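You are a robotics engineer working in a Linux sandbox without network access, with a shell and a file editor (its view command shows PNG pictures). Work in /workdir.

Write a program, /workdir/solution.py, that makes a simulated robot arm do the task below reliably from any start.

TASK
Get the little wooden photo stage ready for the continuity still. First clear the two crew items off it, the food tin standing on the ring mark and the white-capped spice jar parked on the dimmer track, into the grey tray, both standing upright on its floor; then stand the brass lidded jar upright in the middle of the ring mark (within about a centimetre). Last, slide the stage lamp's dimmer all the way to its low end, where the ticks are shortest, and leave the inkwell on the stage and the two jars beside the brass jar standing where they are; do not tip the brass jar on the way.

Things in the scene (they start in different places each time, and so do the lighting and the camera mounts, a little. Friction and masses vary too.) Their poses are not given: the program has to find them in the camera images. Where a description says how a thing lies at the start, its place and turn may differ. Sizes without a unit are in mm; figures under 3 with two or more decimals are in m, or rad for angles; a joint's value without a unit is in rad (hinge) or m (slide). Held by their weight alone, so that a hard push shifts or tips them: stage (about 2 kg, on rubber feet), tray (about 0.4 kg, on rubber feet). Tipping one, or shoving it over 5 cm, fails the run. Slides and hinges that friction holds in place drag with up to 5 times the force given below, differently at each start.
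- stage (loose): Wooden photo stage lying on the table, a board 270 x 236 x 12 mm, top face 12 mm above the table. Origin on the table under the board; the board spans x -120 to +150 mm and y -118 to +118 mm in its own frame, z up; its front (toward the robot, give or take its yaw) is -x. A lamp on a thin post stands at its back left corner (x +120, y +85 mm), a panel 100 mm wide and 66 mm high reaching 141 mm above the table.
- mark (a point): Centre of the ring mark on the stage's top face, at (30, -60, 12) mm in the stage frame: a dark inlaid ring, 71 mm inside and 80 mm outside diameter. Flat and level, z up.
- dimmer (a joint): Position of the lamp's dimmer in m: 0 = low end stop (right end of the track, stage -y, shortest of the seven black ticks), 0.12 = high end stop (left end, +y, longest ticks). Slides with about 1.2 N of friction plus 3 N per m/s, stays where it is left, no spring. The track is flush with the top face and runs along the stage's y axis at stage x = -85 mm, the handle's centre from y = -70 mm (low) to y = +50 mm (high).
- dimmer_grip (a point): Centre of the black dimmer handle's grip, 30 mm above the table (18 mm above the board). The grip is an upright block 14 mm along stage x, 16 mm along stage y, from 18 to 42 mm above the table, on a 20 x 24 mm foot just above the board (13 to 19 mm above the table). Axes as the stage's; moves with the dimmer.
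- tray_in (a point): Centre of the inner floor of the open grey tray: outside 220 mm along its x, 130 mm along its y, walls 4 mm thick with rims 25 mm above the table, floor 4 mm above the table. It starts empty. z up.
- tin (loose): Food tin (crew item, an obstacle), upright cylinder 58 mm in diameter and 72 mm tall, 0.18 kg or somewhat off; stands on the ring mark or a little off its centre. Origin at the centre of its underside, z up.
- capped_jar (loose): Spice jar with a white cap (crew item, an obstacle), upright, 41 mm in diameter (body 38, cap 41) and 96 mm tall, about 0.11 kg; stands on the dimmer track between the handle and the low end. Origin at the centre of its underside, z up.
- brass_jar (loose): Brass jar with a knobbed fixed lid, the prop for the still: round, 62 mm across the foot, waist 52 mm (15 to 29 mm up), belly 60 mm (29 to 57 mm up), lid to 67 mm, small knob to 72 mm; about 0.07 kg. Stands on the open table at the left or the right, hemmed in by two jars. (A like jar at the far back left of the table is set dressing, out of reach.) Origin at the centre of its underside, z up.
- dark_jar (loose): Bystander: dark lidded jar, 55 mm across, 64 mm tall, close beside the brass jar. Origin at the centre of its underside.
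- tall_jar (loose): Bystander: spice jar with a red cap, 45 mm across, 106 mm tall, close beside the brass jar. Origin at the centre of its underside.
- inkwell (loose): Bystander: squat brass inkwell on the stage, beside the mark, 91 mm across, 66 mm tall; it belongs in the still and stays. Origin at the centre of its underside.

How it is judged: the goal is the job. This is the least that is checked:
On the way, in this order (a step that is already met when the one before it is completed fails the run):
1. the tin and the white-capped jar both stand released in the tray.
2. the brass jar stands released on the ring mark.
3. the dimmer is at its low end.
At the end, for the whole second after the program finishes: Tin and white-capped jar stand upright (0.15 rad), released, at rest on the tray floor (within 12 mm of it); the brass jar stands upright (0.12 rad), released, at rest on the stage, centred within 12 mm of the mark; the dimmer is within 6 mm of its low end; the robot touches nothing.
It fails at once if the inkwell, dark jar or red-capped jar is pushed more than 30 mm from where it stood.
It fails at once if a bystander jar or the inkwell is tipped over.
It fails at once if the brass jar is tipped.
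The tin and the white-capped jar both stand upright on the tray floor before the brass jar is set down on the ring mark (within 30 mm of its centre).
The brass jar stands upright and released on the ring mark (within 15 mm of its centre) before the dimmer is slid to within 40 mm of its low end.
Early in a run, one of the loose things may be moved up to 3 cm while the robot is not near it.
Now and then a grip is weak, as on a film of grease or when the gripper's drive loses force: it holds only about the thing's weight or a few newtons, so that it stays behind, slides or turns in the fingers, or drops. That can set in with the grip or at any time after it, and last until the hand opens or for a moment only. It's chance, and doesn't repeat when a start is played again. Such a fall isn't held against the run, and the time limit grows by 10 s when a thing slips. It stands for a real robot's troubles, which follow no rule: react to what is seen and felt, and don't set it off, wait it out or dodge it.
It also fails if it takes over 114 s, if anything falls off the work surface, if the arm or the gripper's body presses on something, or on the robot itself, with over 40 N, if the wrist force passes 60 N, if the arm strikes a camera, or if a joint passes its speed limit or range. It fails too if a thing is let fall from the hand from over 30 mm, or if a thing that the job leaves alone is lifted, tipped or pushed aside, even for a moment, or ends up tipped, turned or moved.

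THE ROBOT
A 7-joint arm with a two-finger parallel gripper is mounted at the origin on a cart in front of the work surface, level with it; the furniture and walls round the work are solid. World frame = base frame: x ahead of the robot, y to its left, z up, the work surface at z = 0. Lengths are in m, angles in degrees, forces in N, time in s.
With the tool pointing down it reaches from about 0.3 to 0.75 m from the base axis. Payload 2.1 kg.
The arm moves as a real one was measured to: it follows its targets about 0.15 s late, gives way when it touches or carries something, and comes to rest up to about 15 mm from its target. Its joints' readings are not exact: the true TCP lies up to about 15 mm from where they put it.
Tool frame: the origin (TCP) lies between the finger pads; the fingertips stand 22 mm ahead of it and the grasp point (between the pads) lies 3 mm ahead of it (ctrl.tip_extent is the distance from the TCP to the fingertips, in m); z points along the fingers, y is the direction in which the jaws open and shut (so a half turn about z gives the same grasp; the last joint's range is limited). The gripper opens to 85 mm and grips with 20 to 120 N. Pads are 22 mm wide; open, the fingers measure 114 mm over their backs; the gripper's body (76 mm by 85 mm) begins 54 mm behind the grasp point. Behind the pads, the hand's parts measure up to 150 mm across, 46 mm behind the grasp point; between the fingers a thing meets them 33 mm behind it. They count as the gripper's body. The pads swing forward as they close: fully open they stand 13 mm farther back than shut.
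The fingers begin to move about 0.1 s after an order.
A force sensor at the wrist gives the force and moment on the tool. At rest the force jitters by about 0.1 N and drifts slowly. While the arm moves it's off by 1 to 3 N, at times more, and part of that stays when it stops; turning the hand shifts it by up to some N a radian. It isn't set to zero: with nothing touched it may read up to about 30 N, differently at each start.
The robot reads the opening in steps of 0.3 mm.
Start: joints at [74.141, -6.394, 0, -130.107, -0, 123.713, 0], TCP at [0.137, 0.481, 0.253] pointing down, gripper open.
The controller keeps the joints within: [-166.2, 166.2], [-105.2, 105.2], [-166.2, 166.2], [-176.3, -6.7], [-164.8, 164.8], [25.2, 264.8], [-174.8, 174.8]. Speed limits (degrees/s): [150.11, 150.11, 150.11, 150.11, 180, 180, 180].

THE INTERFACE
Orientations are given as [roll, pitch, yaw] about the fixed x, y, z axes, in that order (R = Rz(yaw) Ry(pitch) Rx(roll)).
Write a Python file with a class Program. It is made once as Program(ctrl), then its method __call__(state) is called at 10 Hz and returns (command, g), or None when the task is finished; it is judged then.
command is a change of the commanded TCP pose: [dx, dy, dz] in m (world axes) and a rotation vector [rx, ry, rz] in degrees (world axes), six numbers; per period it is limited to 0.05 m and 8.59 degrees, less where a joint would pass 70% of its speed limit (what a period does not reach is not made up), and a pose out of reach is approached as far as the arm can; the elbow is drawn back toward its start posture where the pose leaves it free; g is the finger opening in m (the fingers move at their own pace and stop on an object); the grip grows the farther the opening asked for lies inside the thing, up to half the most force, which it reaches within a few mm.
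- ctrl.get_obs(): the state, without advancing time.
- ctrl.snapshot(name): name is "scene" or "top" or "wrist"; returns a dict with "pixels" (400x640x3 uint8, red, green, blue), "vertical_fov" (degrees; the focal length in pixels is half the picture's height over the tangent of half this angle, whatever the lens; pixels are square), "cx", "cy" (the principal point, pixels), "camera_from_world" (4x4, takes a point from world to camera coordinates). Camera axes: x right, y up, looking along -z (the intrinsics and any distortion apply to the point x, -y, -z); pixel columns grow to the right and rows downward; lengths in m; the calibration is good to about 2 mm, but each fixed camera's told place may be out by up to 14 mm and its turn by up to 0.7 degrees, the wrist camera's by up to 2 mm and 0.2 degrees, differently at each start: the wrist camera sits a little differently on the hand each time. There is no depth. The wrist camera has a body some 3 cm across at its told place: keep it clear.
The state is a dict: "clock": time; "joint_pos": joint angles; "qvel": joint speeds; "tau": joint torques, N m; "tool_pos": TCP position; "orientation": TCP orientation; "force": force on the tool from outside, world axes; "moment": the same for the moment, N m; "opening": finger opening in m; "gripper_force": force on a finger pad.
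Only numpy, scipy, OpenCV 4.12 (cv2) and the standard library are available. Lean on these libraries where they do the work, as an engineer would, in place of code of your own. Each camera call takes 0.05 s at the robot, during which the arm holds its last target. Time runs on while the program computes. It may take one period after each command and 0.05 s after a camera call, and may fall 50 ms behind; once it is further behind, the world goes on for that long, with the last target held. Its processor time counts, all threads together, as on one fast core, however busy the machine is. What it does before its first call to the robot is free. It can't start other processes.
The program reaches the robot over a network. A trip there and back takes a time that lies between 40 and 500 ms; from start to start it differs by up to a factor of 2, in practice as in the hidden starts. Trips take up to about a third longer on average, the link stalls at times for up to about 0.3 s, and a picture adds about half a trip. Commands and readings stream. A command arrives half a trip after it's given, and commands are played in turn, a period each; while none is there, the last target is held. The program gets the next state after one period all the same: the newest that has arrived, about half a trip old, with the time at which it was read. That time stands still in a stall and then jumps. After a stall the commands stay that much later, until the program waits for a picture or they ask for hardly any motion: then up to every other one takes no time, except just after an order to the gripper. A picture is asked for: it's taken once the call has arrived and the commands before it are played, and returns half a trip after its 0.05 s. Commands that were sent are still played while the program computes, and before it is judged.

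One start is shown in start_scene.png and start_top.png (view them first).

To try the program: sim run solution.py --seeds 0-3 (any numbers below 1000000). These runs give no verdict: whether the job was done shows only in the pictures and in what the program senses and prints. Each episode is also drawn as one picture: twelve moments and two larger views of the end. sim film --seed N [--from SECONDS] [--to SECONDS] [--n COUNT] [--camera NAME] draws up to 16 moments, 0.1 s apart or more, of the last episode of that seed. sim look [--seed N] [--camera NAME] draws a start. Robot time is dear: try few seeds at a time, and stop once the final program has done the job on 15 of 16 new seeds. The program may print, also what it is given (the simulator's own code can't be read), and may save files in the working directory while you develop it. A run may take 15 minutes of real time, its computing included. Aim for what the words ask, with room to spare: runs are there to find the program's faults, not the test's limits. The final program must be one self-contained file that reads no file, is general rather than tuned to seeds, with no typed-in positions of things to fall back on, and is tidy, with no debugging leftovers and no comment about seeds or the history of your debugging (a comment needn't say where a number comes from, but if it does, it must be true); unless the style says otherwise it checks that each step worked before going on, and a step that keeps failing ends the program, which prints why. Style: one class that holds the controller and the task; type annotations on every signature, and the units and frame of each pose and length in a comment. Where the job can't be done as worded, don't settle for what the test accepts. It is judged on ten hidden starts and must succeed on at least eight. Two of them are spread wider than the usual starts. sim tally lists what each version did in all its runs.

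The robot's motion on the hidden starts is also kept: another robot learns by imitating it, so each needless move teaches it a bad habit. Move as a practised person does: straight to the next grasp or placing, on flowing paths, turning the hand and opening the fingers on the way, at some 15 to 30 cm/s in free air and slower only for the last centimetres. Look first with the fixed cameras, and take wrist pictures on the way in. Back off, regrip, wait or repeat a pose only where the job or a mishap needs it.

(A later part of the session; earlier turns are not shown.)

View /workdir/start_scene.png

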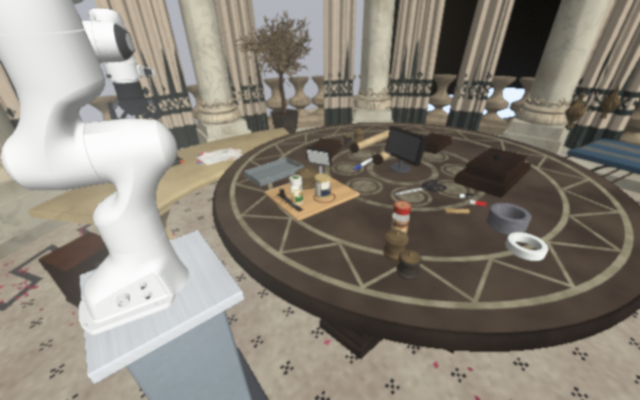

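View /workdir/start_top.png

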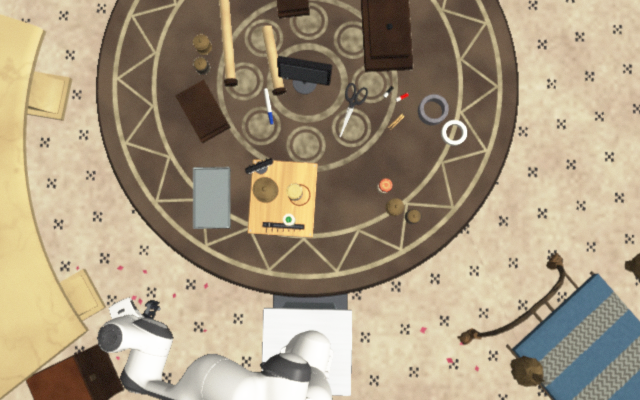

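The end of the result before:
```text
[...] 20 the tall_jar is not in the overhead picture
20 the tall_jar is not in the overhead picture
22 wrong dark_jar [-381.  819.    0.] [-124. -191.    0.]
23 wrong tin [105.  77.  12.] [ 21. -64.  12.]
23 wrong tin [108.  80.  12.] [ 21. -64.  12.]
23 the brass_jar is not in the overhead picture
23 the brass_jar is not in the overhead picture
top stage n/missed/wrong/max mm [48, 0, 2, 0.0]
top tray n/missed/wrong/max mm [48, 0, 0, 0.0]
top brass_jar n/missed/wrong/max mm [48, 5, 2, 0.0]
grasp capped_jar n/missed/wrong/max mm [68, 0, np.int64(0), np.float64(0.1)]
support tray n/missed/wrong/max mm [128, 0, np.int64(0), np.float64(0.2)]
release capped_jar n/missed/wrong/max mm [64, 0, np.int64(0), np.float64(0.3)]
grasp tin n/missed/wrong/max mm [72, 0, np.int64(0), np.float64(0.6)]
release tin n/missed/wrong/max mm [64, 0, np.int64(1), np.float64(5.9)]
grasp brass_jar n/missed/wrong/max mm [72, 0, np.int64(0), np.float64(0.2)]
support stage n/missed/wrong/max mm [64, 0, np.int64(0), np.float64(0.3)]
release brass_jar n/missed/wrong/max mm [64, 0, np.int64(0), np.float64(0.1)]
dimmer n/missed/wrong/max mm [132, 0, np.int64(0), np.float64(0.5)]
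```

```bash
cd /workdir && awk 'length>100' solution.py; sim run solution.py --seeds 400-403 | grep -v drawn
```

```text
seed 400: ran (39.51 s, 0.13 s of it while the program computed)
  peaks (forces smoothed over 0.04 s; joint_speed as a share of its limit): {'wrist_N': 10.73, 'joint_speed': 0.39}
  printed:
    Trouble with the brass_jar at 30.9 s: it is not seen standing.
    The dimmer is seen 0.0 mm from its low end.
    Done at 38.1 s.
seed 401: ran (36.67 s, 0.13 s of it while the program computed)
  peaks (forces smoothed over 0.04 s; joint_speed as a share of its limit): {'wrist_N': 8.03, 'joint_speed': 0.37}
  printed:
    The dimmer is seen 0.0 mm from its low end.
    Done at 35.3 s.
seed 402: ran (41.14 s, 0.11 s of it while the program computed)
  peaks (forces smoothed over 0.04 s; joint_speed as a share of its limit): {'wrist_N': 12.65, 'joint_speed': 0.28}
  printed:
    The dimmer is seen 1.0 mm from its low end.
    Done at 39.7 s.
seed 403: ran (37.13 s, 0.08 s of it while the program computed)
  peaks (forces smoothed over 0.04 s; joint_speed as a share of its limit): {'wrist_N': 11.06, 'joint_speed': 0.42}
  printed:
    The dimmer is seen 0.0 mm from its low end.
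    Done at 35.8 s.
4 run
```

```bash
cd /workdir && cat > ends.py <<'E'
import sys,glob,cv2,numpy as np,os
o=[]
for s in sys.argv[1:]:
    im=cv2.imread(max(glob.glob(f'pics/film_*_{s}.png'),key=os.path.getmtime))
    a=np.hstack([im[675:,:600],cv2.resize(im[770:1010,700:1090],(731,450),interpolation=cv2.INTER_CUBIC)]); cv2.putText(a,s,(80,22),0,.8,(0,255,255),2); o.append(cv2.resize(a,None,fx=.72,fy=.72,interpolation=cv2.INTER_AREA))
cv2.imwrite('m.png',np.vstack([np.hstack(o[i:i+2]) for i in range(0,len(o),2)]))
E
python3 ends.py 400 401 402 403; sim film --seed 400 --from 29.5 --to 32.5 --n 6 --camera wrist
```

View /workdir/m.png

```text
picture: /workdir/pics/part_1_400.png
```

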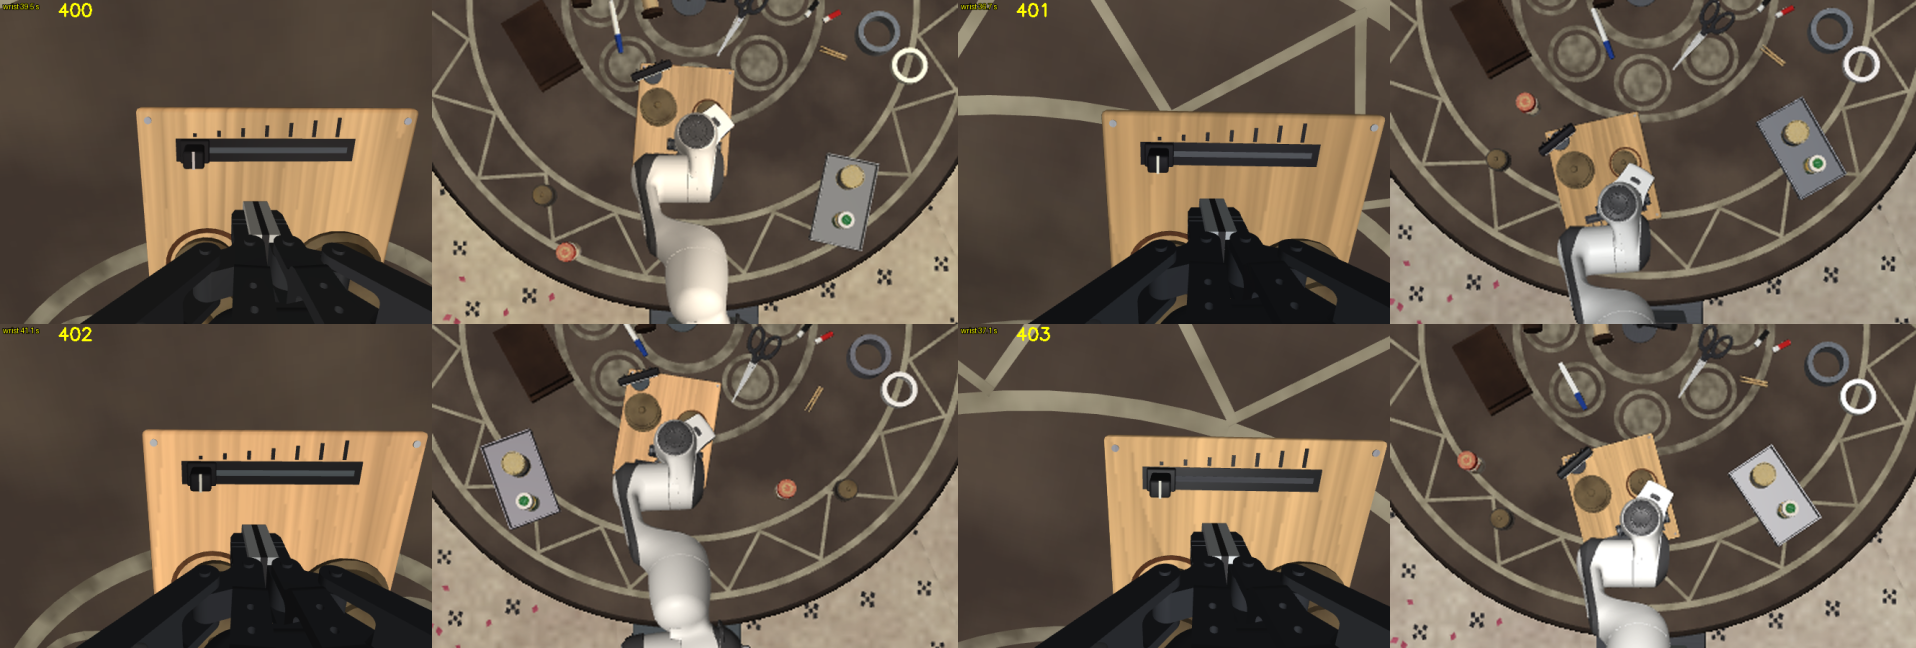

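View /workdir/pics/part_1_400.png

```bash
cd /workdir && cat > t18.py <<'E'
import pickle,numpy as np,solution as S
np.set_printoptions(precision=2,suppress=True,linewidth=200)
for r in [6,7,8,9,13,14,15,16,18,19,20,21,22,23,24]:
    L=pickle.load(open(f'data/run{r}.pkl','rb'))
    e=[e for e in L['ev'] if e[0]=='refine' and e[2].endswith('close')][-1]; s=[x for x in L['ev'] if x[0]=='search' and x[2].endswith('close')][-1]
    v=S.make_view(L['shots'][e[1]][1]); v['free']=np.unpackbits(e[6]).reshape(400,640); O=S.OUTLINES['brass_jar close']
    z=np.zeros((1,3)); parts=[O[:40],O[40:80],O[80:120],O[120:]]
    g,sc=S.search(v,S.OUTLINES['brass_jar on wood'],s[3],.025)
    print(r,f"{s[5]:.2f} {e[5]:.2f}",'at fit',S.match(v,O,e[4],z,.0035),np.concatenate([S.match(v,p,e[4],z,.0035) for p in parts]),'wood',round(sc,2),(g-e[4])[:2]*1e3, 'guess',(s[3]-e[4])[:2]*1e3,'eye',(v['eye'][2]-e[4][2]).round(3))
E
python3 t18.py
```

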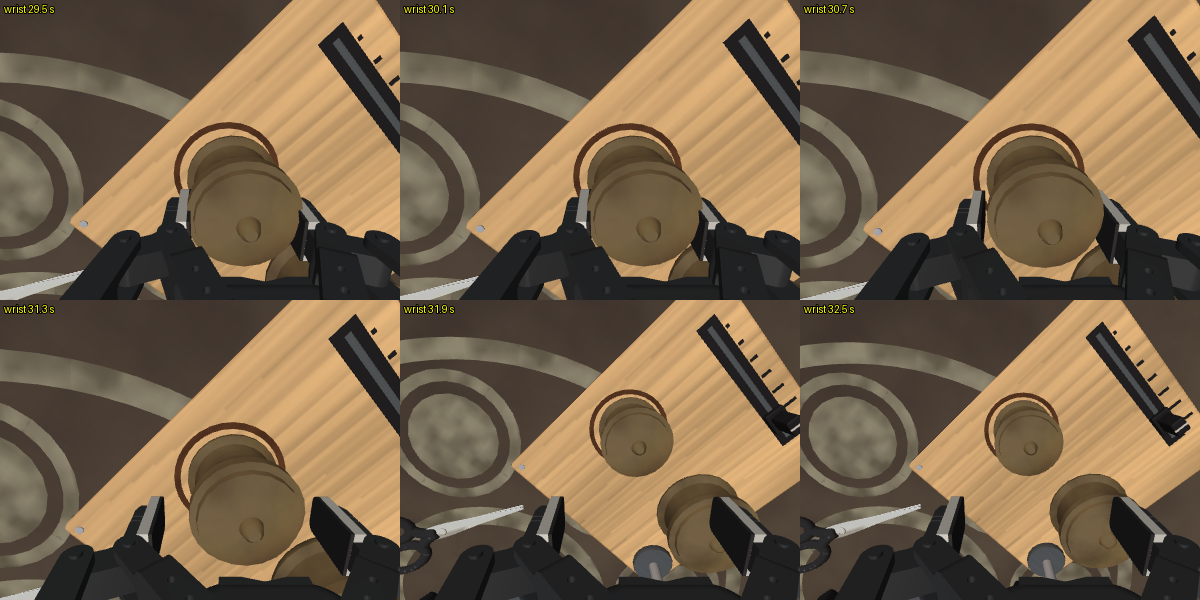

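```text
6 0.61 0.86 at fit [0.52] [0.15 0.17 0.61 1.  ] wood 0.88 [7.88 7.22] guess [-2.12  0.72] eye 0.165
7 0.61 0.94 at fit [0.38] [ 0.42 -0.17  0.37  1.  ] wood 0.84 [ 1.08 -3.55] guess [-1.92  0.45] eye 0.168
8 0.60 0.83 at fit [0.41] [ 0.65 -0.08  0.24  0.97] wood 0.78 [ 2.69 -2.99] guess [-0.31  1.01] eye 0.167
9 0.59 0.90 at fit [0.39] [ 0.06 -0.09  0.49  1.  ] wood 0.82 [3.15 9.63] guess [0.15 3.13] eye 0.159
13 0.44 0.94 at fit [0.47] [ 0.77 -0.08  0.37  1.  ] wood 0.87 [ 3.34 -5.68] guess [ 0.34 -1.68] eye 0.168
14 0.74 0.94 at fit [0.66] [0.46 0.69 0.39 1.  ] wood 0.9 [ 7.95 -4.71] guess [-2.05  2.79] eye 0.168
15 0.47 0.84 at fit [0.26] [ 0.21 -0.25  0.24  0.99] wood 0.86 [3.41 9.87] guess [0.41 3.37] eye 0.163
16 0.52 0.75 at fit [0.29] [ 0.18 -0.3   0.37  0.96] wood 0.81 [5.03 9.01] guess [ 2.03 -0.99] eye 0.164
18 0.44 0.78 at fit [0.29] [ 0.31 -0.14  0.16  0.97] wood 0.76 [6.42 5.46] guess [-0.08  2.46] eye 0.163
19 0.48 0.83 at fit [0.51] [0.7  0.38 0.17 0.84] wood 0.58 [-5.09 -9.6 ] guess [2.41 1.4 ] eye 0.182
20 0.64 0.96 at fit [0.37] [ 0.27 -0.18  0.43  1.  ] wood 0.84 [ 2.66 -5.91] guess [-0.34  1.59] eye 0.165
21 0.48 0.94 at fit [0.3] [ 0.3  -0.26  0.33  1.  ] wood 0.83 [ 5.75 -4.97] guess [-0.75 -0.97] eye 0.166
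22 0.46 0.92 at fit [0.43] [ 0.34 -0.1   0.52  1.  ] wood 0.81 [ 7.79 -3.44] guess [1.29 0.56] eye 0.166
23 0.56 0.93 at fit [0.59] [0.36 0.47 0.4  1.  ] wood 0.85 [ 6.18 -4.69] guess [-0.32  2.81] eye 0.167
24 0.40 0.92 at fit [0.45] [0.37 0.33 0.06 1.  ] wood 0.61 [-10.19   3.8 ] guess [0.81 0.8 ] eye 0.166
```

```bash
cd /workdir && sim run solution.py --seeds 404-407 | grep -v drawn; python3 ends.py 404 405 406 407
```

View /workdir/m.png

```text
seed 404: ran (39.68 s, 0.12 s of it while the program computed)
  peaks (forces smoothed over 0.04 s; joint_speed as a share of its limit): {'wrist_N': 13.48, 'joint_speed': 0.41}
  printed:
    The dimmer is seen 0.0 mm from its low end.
    Done at 38.3 s.
seed 405: ran (47.36 s, 0.15 s of it while the program computed)
  peaks (forces smoothed over 0.04 s; joint_speed as a share of its limit): {'wrist_N': 12.35, 'joint_speed': 0.42}
  printed:
    Trouble with the brass_jar at 27.0 s: the grip went weak.
    Trouble with the brass_jar at 32.0 s: the grip went weak.
    The dimmer is seen 0.5 mm from its low end.
    Done at 45.9 s.
seed 406: ran (36.87 s, 0.2 s of it while the program computed)
  peaks (forces smoothed over 0.04 s; joint_speed as a share of its limit): {'wrist_N': 8.97, 'joint_speed': 0.43}
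  printed:
    The dimmer is seen 0.0 mm from its low end.
    Done at 35.5 s.
seed 407: ran (46.93 s, 0.27 s of it while the program computed)
  peaks (forces smoothed over 0.04 s; joint_speed as a share of its limit): {'wrist_N': 9.91, 'joint_speed': 0.43}
  printed:
    Trouble with the capped_jar at 8.8 s: the grip went weak.
    The dimmer is seen 0.5 mm from its low end.
    Done at 45.5 s.
4 run
```

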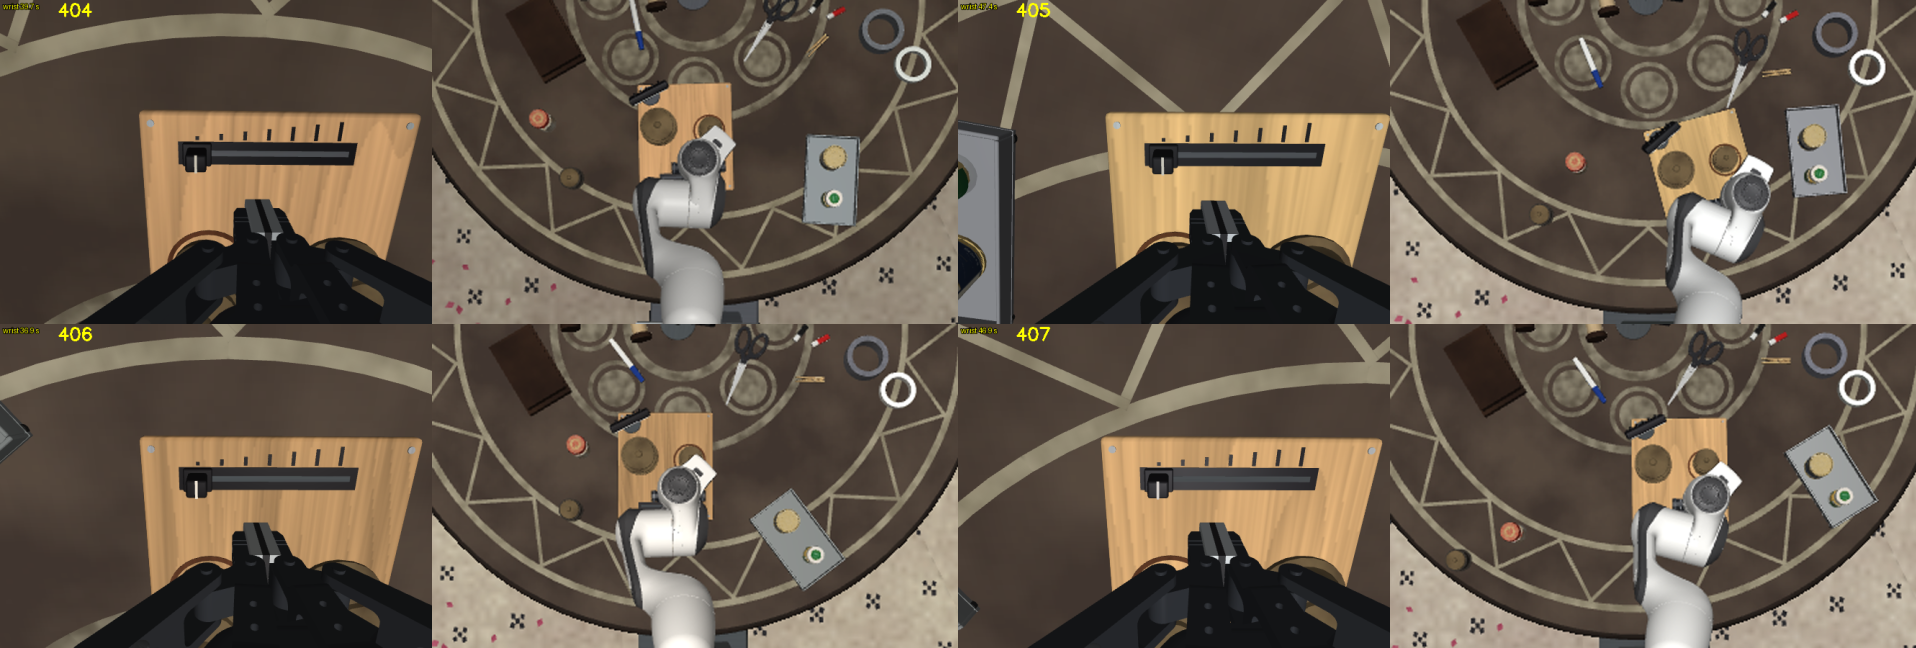

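```bash
cd /workdir && sim run solution.py --seeds 408-411 | grep -v drawn; python3 ends.py 408 409 410 411; sim tally | tail -2
```

View /workdir/m.png

```text
seed 408: ran (43.41 s, 0.19 s of it while the program computed)
  peaks (forces smoothed over 0.04 s; joint_speed as a share of its limit): {'wrist_N': 12.63, 'joint_speed': 0.28}
  printed:
    Trouble with the capped_jar at 8.1 s: the grip went weak.
    The dimmer is seen 0.0 mm from its low end.
    Done at 42.0 s.
seed 409: ran (42.83 s, 0.12 s of it while the program computed)
  peaks (forces smoothed over 0.04 s; joint_speed as a share of its limit): {'wrist_N': 10.8, 'joint_speed': 0.37}
  printed:
    The dimmer is seen 0.5 mm from its low end.
    Done at 41.4 s.
seed 410: ran (37.68 s, 0.15 s of it while the program computed)
  peaks (forces smoothed over 0.04 s; joint_speed as a share of its limit): {'wrist_N': 8.94, 'joint_speed': 0.26}
  printed:
    The dimmer is seen 0.0 mm from its low end.
    Done at 36.3 s.
seed 411: ran (42.56 s, 0.14 s of it while the program computed)
  peaks (forces smoothed over 0.04 s; joint_speed as a share of its limit): {'wrist_N': 9.32, 'joint_speed': 0.48}
  printed:
    Trouble with the brass_jar at 27.2 s: the grip went weak.
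    The dimmer is seen 0.0 mm from its low end.
    Done at 41.1 s.
4 run
version 14, dev.py: 1 runs, on seeds 301; peak wrist force 11 N, highest fall 0 mm, largest shift of a thing to be left alone 0 mm
version 15, solution.py as it stands: 12 runs, on seeds 400-411; peak wrist force 14 N, highest fall 0 mm, largest shift of a thing to be left alone 4 mm
```

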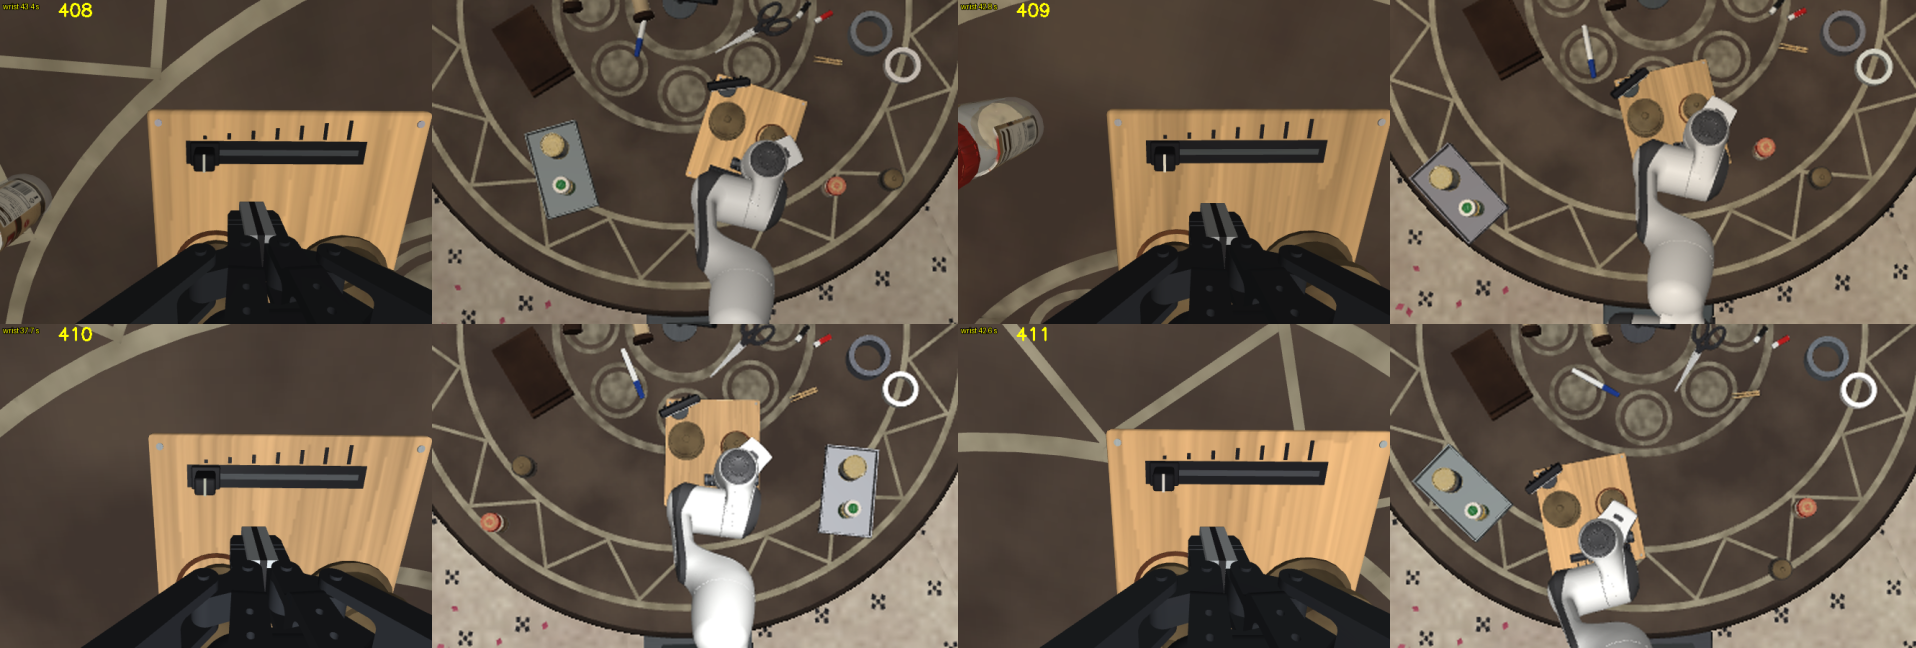

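```bash
cd /workdir && sim tally --help | head; for s in 400 401 402 403 404 405 406 407 408 409 410 411; do sim film --seed $s --from 11 --n 2 --camera top; done; python3 -c "
import cv2,glob
print([(f,cv2.imread(f).shape) for f in sorted(glob.glob('pics/part_*_4*.png'))][:3])"
```

```text
usage: sim tally [-h] [program]

positional arguments:
  program

options:
  -h, --help  show this help message and exit
picture: /workdir/pics/part_2_400.png
picture: /workdir/pics/part_3_401.png
picture: /workdir/pics/part_4_402.png
picture: /workdir/pics/part_5_403.png
picture: /workdir/pics/part_6_404.png
picture: /workdir/pics/part_7_405.png
picture: /workdir/pics/part_8_406.png
picture: /workdir/pics/part_9_407.png
picture: /workdir/pics/part_10_408.png
picture: /workdir/pics/part_11_409.png
picture: /workdir/pics/part_12_410.png
picture: /workdir/pics/part_13_411.png
[('pics/part_10_408.png', (450, 1200, 3)), ('pics/part_11_409.png', (450, 1200, 3)), ('pics/part_12_410.png', (450, 1200, 3))]
```

```bash
cd /workdir && python3 - <<'E'
import cv2,glob,numpy as np
o=[]
for s in range(400,412):
    f=max(glob.glob(f'pics/part_*_{s}.png'),key=lambda f:int(f.split('_')[1])); im=cv2.imread(f).astype(int)
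    a,b=im[:,:600],im[:,600:]; d=np.clip(128+3*(b-a),0,255); m=(0.7*d+0.3*b).astype(np.uint8)
    m=cv2.resize(m[110:320,110:480],None,fx=1.7,fy=1.7); cv2.putText(m,str(s),(5,22),0,.8,(0,255,255),2); o.append(m)
cv2.imwrite('m.png',np.vstack([np.hstack(o[i:i+3]) for i in range(0,12,3)]))
E
```

View /workdir/m.png

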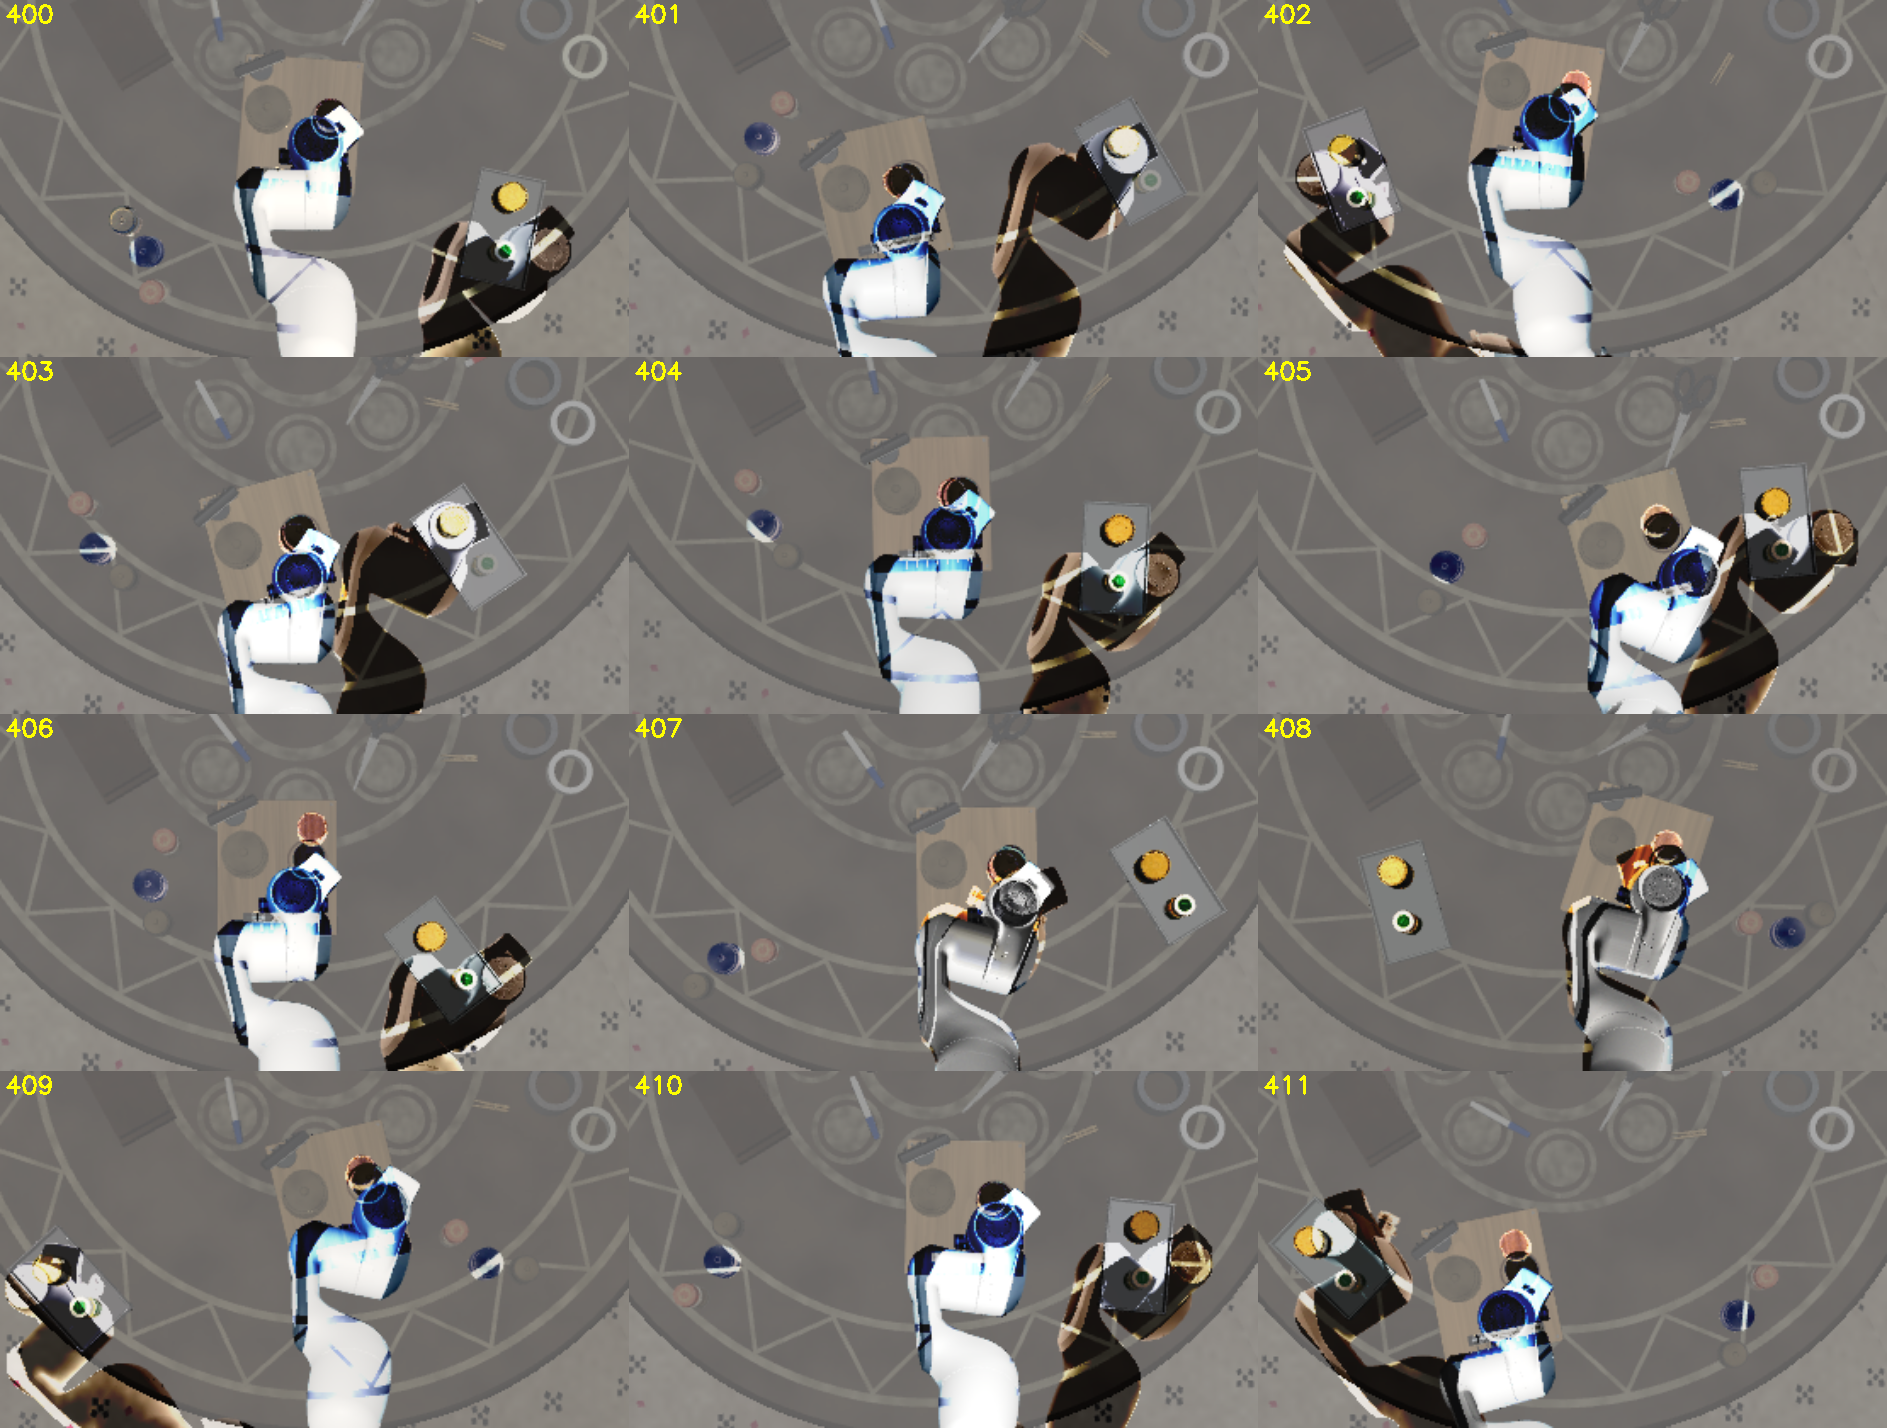

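```bash
cd /workdir && sim film --seed 400 --from 22.8 --to 26.1 --n 12 --camera wrist; cp $(ls -t pics/part_*_400.png | head -1) m.png
cat > t19.py <<'E'
import pickle,numpy as np
np.set_printoptions(precision=0,suppress=True,linewidth=220)
for r in [13,14,15,20,21,22,23,24]:
    St=pickle.load(open(f'data/run{r}.pkl','rb'))['steps']
    for i in range(len(St)-1):
        if St[i][4].endswith('/hold') and 'place/travel' in St[i+1][4]:
            p0=St[i+3][0]['tool_pos']; u=p0[:2]/np.hypot(*p0[:2]); o=[]
            P=np.array([s[0]['tool_pos']-p0 for s in St[i+3:i+14]]); z=np.maximum.accumulate(P[:,2]); way=St[i+14][1][:2]-p0[:2]; way/=np.linalg.norm(way)
            zz=np.array([5,15,30,45,60])/1e3
            print(r,f"r={np.hypot(*p0[:2]):.2f} trim_r={St[i][2][:2]@u*1e3:5.1f} way_r={way@u:5.2f}",'radial',np.interp(zz,z,P[:,:2]@u)*1e3,'tang',np.interp(zz,z,P[:,:2]@[-u[1],u[0]])*1e3)
E
python3 t19.py
```

View /workdir/m.png

```text
picture: /workdir/pics/part_14_400.png
13 r=0.46 trim_r=  2.1 way_r= 0.29 radial [ 4.  9. 11. 10. 10.] tang [   0.   -5.  -32. -105. -105.]
13 r=0.54 trim_r=  4.3 way_r= 0.40 radial [ 4.  9. 16. 29. 50.] tang [  -1.   -6.  -22.  -68. -127.]
13 r=0.57 trim_r=  7.5 way_r=-0.31 radial [ 4.  9. 13. 14. 13.] tang [-1. -1. -2. -3. -7.]
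14 r=0.51 trim_r=  3.9 way_r=-0.31 radial [  4.   8.   5.  -7. -46.] tang [  2.   6.  19.  48. 114.]
14 r=0.60 trim_r=  4.4 way_r=-0.37 radial [2. 6. 9. 9. 8.] tang [ 2.  3.  6. 10. 15.]
14 r=0.59 trim_r=  4.2 way_r=-0.17 radial [ 4.  9. 13. 14. 14.] tang [0. 0. 1. 2. 7.]
15 r=0.51 trim_r=  4.5 way_r=-0.33 radial [  5.   8.   4. -36. -36.] tang [   0.   -5.  -29. -136. -136.]
15 r=0.57 trim_r=  4.0 way_r=-0.19 radial [  3.   6.   7. -17. -17.] tang [  -2.   -8.  -31. -135. -135.]
15 r=0.71 trim_r=  6.8 way_r=-0.55 radial [ 4.  8. 12. 14. 13.] tang [ 0.  0.  0. -1. -4.]
20 r=0.52 trim_r=  3.8 way_r=-0.45 radial [ 3.  6. 11. 10.  6.] tang [ 1.  2.  4.  8. 14.]
20 r=0.60 trim_r=  4.4 way_r=-0.37 radial [3. 5. 7. 8. 9.] tang [ 1.  3.  7. 10. 15.]
20 r=0.63 trim_r=  4.1 way_r=-0.46 radial [ 4.  9. 12. 14. 14.] tang [-1. -1. -0.  0.  2.]
21 r=0.53 trim_r=  4.3 way_r=-0.35 radial [ 5.  9. 12. 10.  6.] tang [ 1.  2.  4. 11. 25.]
21 r=0.72 trim_r=  5.2 way_r=-0.63 radial [ 4.  9. 11. 11.  9.] tang [ 0.  1.  2.  5. 10.]
21 r=0.64 trim_r=  5.6 way_r=-0.36 radial [ 4.  9. 13. 13. 13.] tang [-1. -1. -0.  2.  5.]
22 r=0.54 trim_r=  6.2 way_r=-0.31 radial [ 5.  9. 11. 10.  5.] tang [-0.  0.  3. 11. 24.]
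22 r=0.62 trim_r=  7.7 way_r=-0.32 radial [ 3.  6. 10. 12. 11.] tang [1. 1. 3. 4. 6.]
22 r=0.59 trim_r=  3.3 way_r=-0.06 radial [ 3.  7. 11. 12. 12.] tang [-0. -0.  0.  2.  5.]
23 r=0.55 trim_r=  5.5 way_r=-0.36 radial [ 5. 10. 12. 11.  6.] tang [ 0.  1.  3. 10. 24.]
23 r=0.61 trim_r=  5.4 way_r=-0.24 radial [ 3.  7. 10. 11. 10.] tang [ 1.  1.  3.  7. 13.]
23 r=0.65 trim_r=  3.9 way_r=-0.14 radial [ 3.  7. 11. 13. 13.] tang [-0. -0.  0.  2.  5.]
24 r=0.56 trim_r=  4.1 way_r=-0.38 radial [ 4. 10. 12. 10.  5.] tang [ 1.  1.  4.  9. 23.]
24 r=0.68 trim_r=  4.8 way_r=-0.55 radial [ 4.  9. 12. 11.  9.] tang [0. 1. 1. 4. 8.]
24 r=0.65 trim_r=  4.1 way_r=-0.17 radial [ 4.  9. 12. 13. 13.] tang [-0. -0.  0.  2.  5.]
```

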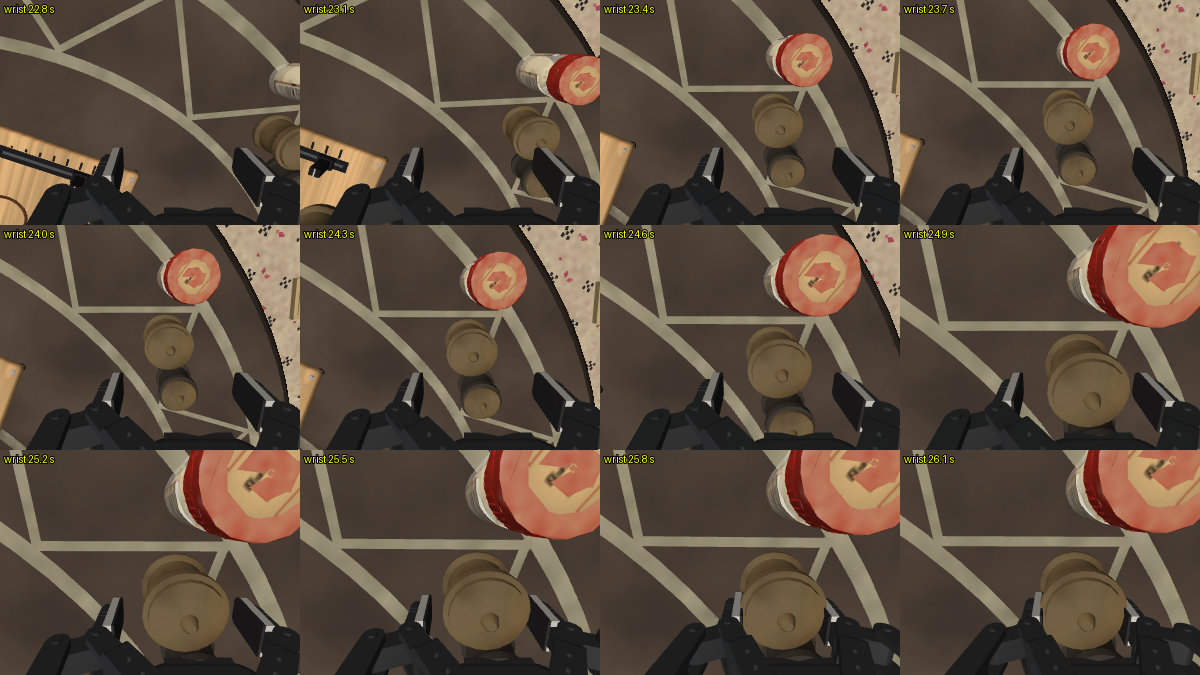

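```bash
cd /workdir && cat > t20.py <<'E'
import pickle,numpy as np,sys
np.set_printoptions(precision=0,suppress=True,linewidth=220)
for r in sys.argv[1:]:
    St=pickle.load(open(f'data/run{r}.pkl','rb'))['steps']
    for i in range(len(St)-1):
        a,b=St[i][4],St[i+1][4]
        kind='lift' if a.endswith('/hold') and 'place/travel' in b else 'release' if 'let_go' in a and 'let_go' not in b else None
        if not kind: continue
        j=i+3 if kind=='lift' else i+1
        p0=St[j][0]['tool_pos']; u=p0[:2]/np.hypot(*p0[:2])
        P=np.array([s[0]['tool_pos']-p0 for s in St[j:j+12]]); z=np.maximum.accumulate(P[:,2]); way=St[j+12][1][:2]-p0[:2]; way/=np.linalg.norm(way)
        zz=np.array([2,5,15,30,45,60])/1e3
        print(r,f"{kind:8}r={np.hypot(*p0[:2]):.2f} trim_r={St[i][2][:2]@u*1e3:5.1f} way_r={way@u:5.2f}",'radial',np.interp(zz,z,P[:,:2]@u)*1e3,'tang',np.interp(zz,z,P[:,:2]@[-u[1],u[0]])*1e3)
E
python3 t20.py 20 21 22 23 24 | grep release
```

```text
20 release r=0.53 trim_r=  4.2 way_r=-0.31 radial [ 3.  5. 10. 12. 12.  9.] tang [ -1.  -1.  -1.  -4.  -8. -20.]
20 release r=0.62 trim_r=  5.9 way_r=-0.62 radial [ 4.  6. 11. 14. 14.  9.] tang [ -1.  -1.  -1.  -3.  -6. -15.]
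20 release r=0.57 trim_r=  4.0 way_r=-0.50 radial [ 2.  3.  7. 10. 10.  8.] tang [-0. -0. -0.  0.  2.  8.]
21 release r=0.51 trim_r=  3.4 way_r= 0.29 radial [ 1.  2.  5.  9. 13. 12.] tang [ -0.  -1.  -2.  -5.  -7. -13.]
21 release r=0.61 trim_r=  5.6 way_r=-0.57 radial [ 4.  6. 11. 14. 14. 11.] tang [ -1.  -1.  -1.  -3.  -7. -14.]
21 release r=0.65 trim_r=  6.0 way_r=-0.64 radial [ 4.  6. 10. 14. 13. 12.] tang [-0.  0.  0.  0.  3.  6.]
22 release r=0.65 trim_r=  3.4 way_r=-0.55 radial [1. 3. 6. 9. 9. 4.] tang [ -1.  -2.  -2.  -3.  -7. -17.]
22 release r=0.72 trim_r=  6.3 way_r=-0.72 radial [ 3.  6. 11. 14. 14. 11.] tang [  0.   0.  -0.  -1.  -3. -10.]
22 release r=0.63 trim_r=  5.3 way_r=-0.81 radial [ 4.  6. 11. 14. 14.  5.] tang [-1. -1. -1. -1. -0.  7.]
23 release r=0.54 trim_r=  5.3 way_r=-0.14 radial [ 4.  6. 11. 13. 13. 11.] tang [ -1.  -1.  -1.  -3. -10. -22.]
23 release r=0.65 trim_r=  6.4 way_r=-0.58 radial [ 4.  6. 12. 14. 15. 11.] tang [ -2.  -2.  -2.  -3.  -6. -16.]
23 release r=0.62 trim_r=  3.5 way_r=-0.57 radial [ 3.  4.  8. 11. 11.  9.] tang [-0. -0.  0.  1.  3.  9.]
24 release r=0.60 trim_r=  3.4 way_r=-0.37 radial [ 1.  3.  7. 10.  9.  5.] tang [ -1.  -1.  -2.  -3.  -9. -19.]
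24 release r=0.63 trim_r=  4.1 way_r=-0.52 radial [ 2.  4.  8. 11. 10.  4.] tang [ -1.  -1.  -1.  -3. -10. -23.]
24 release r=0.66 trim_r=  5.0 way_r=-0.88 radial [ 3.  6. 11. 13. 13. 11.] tang [-1. -1. -1. -0.  1.  4.]
```

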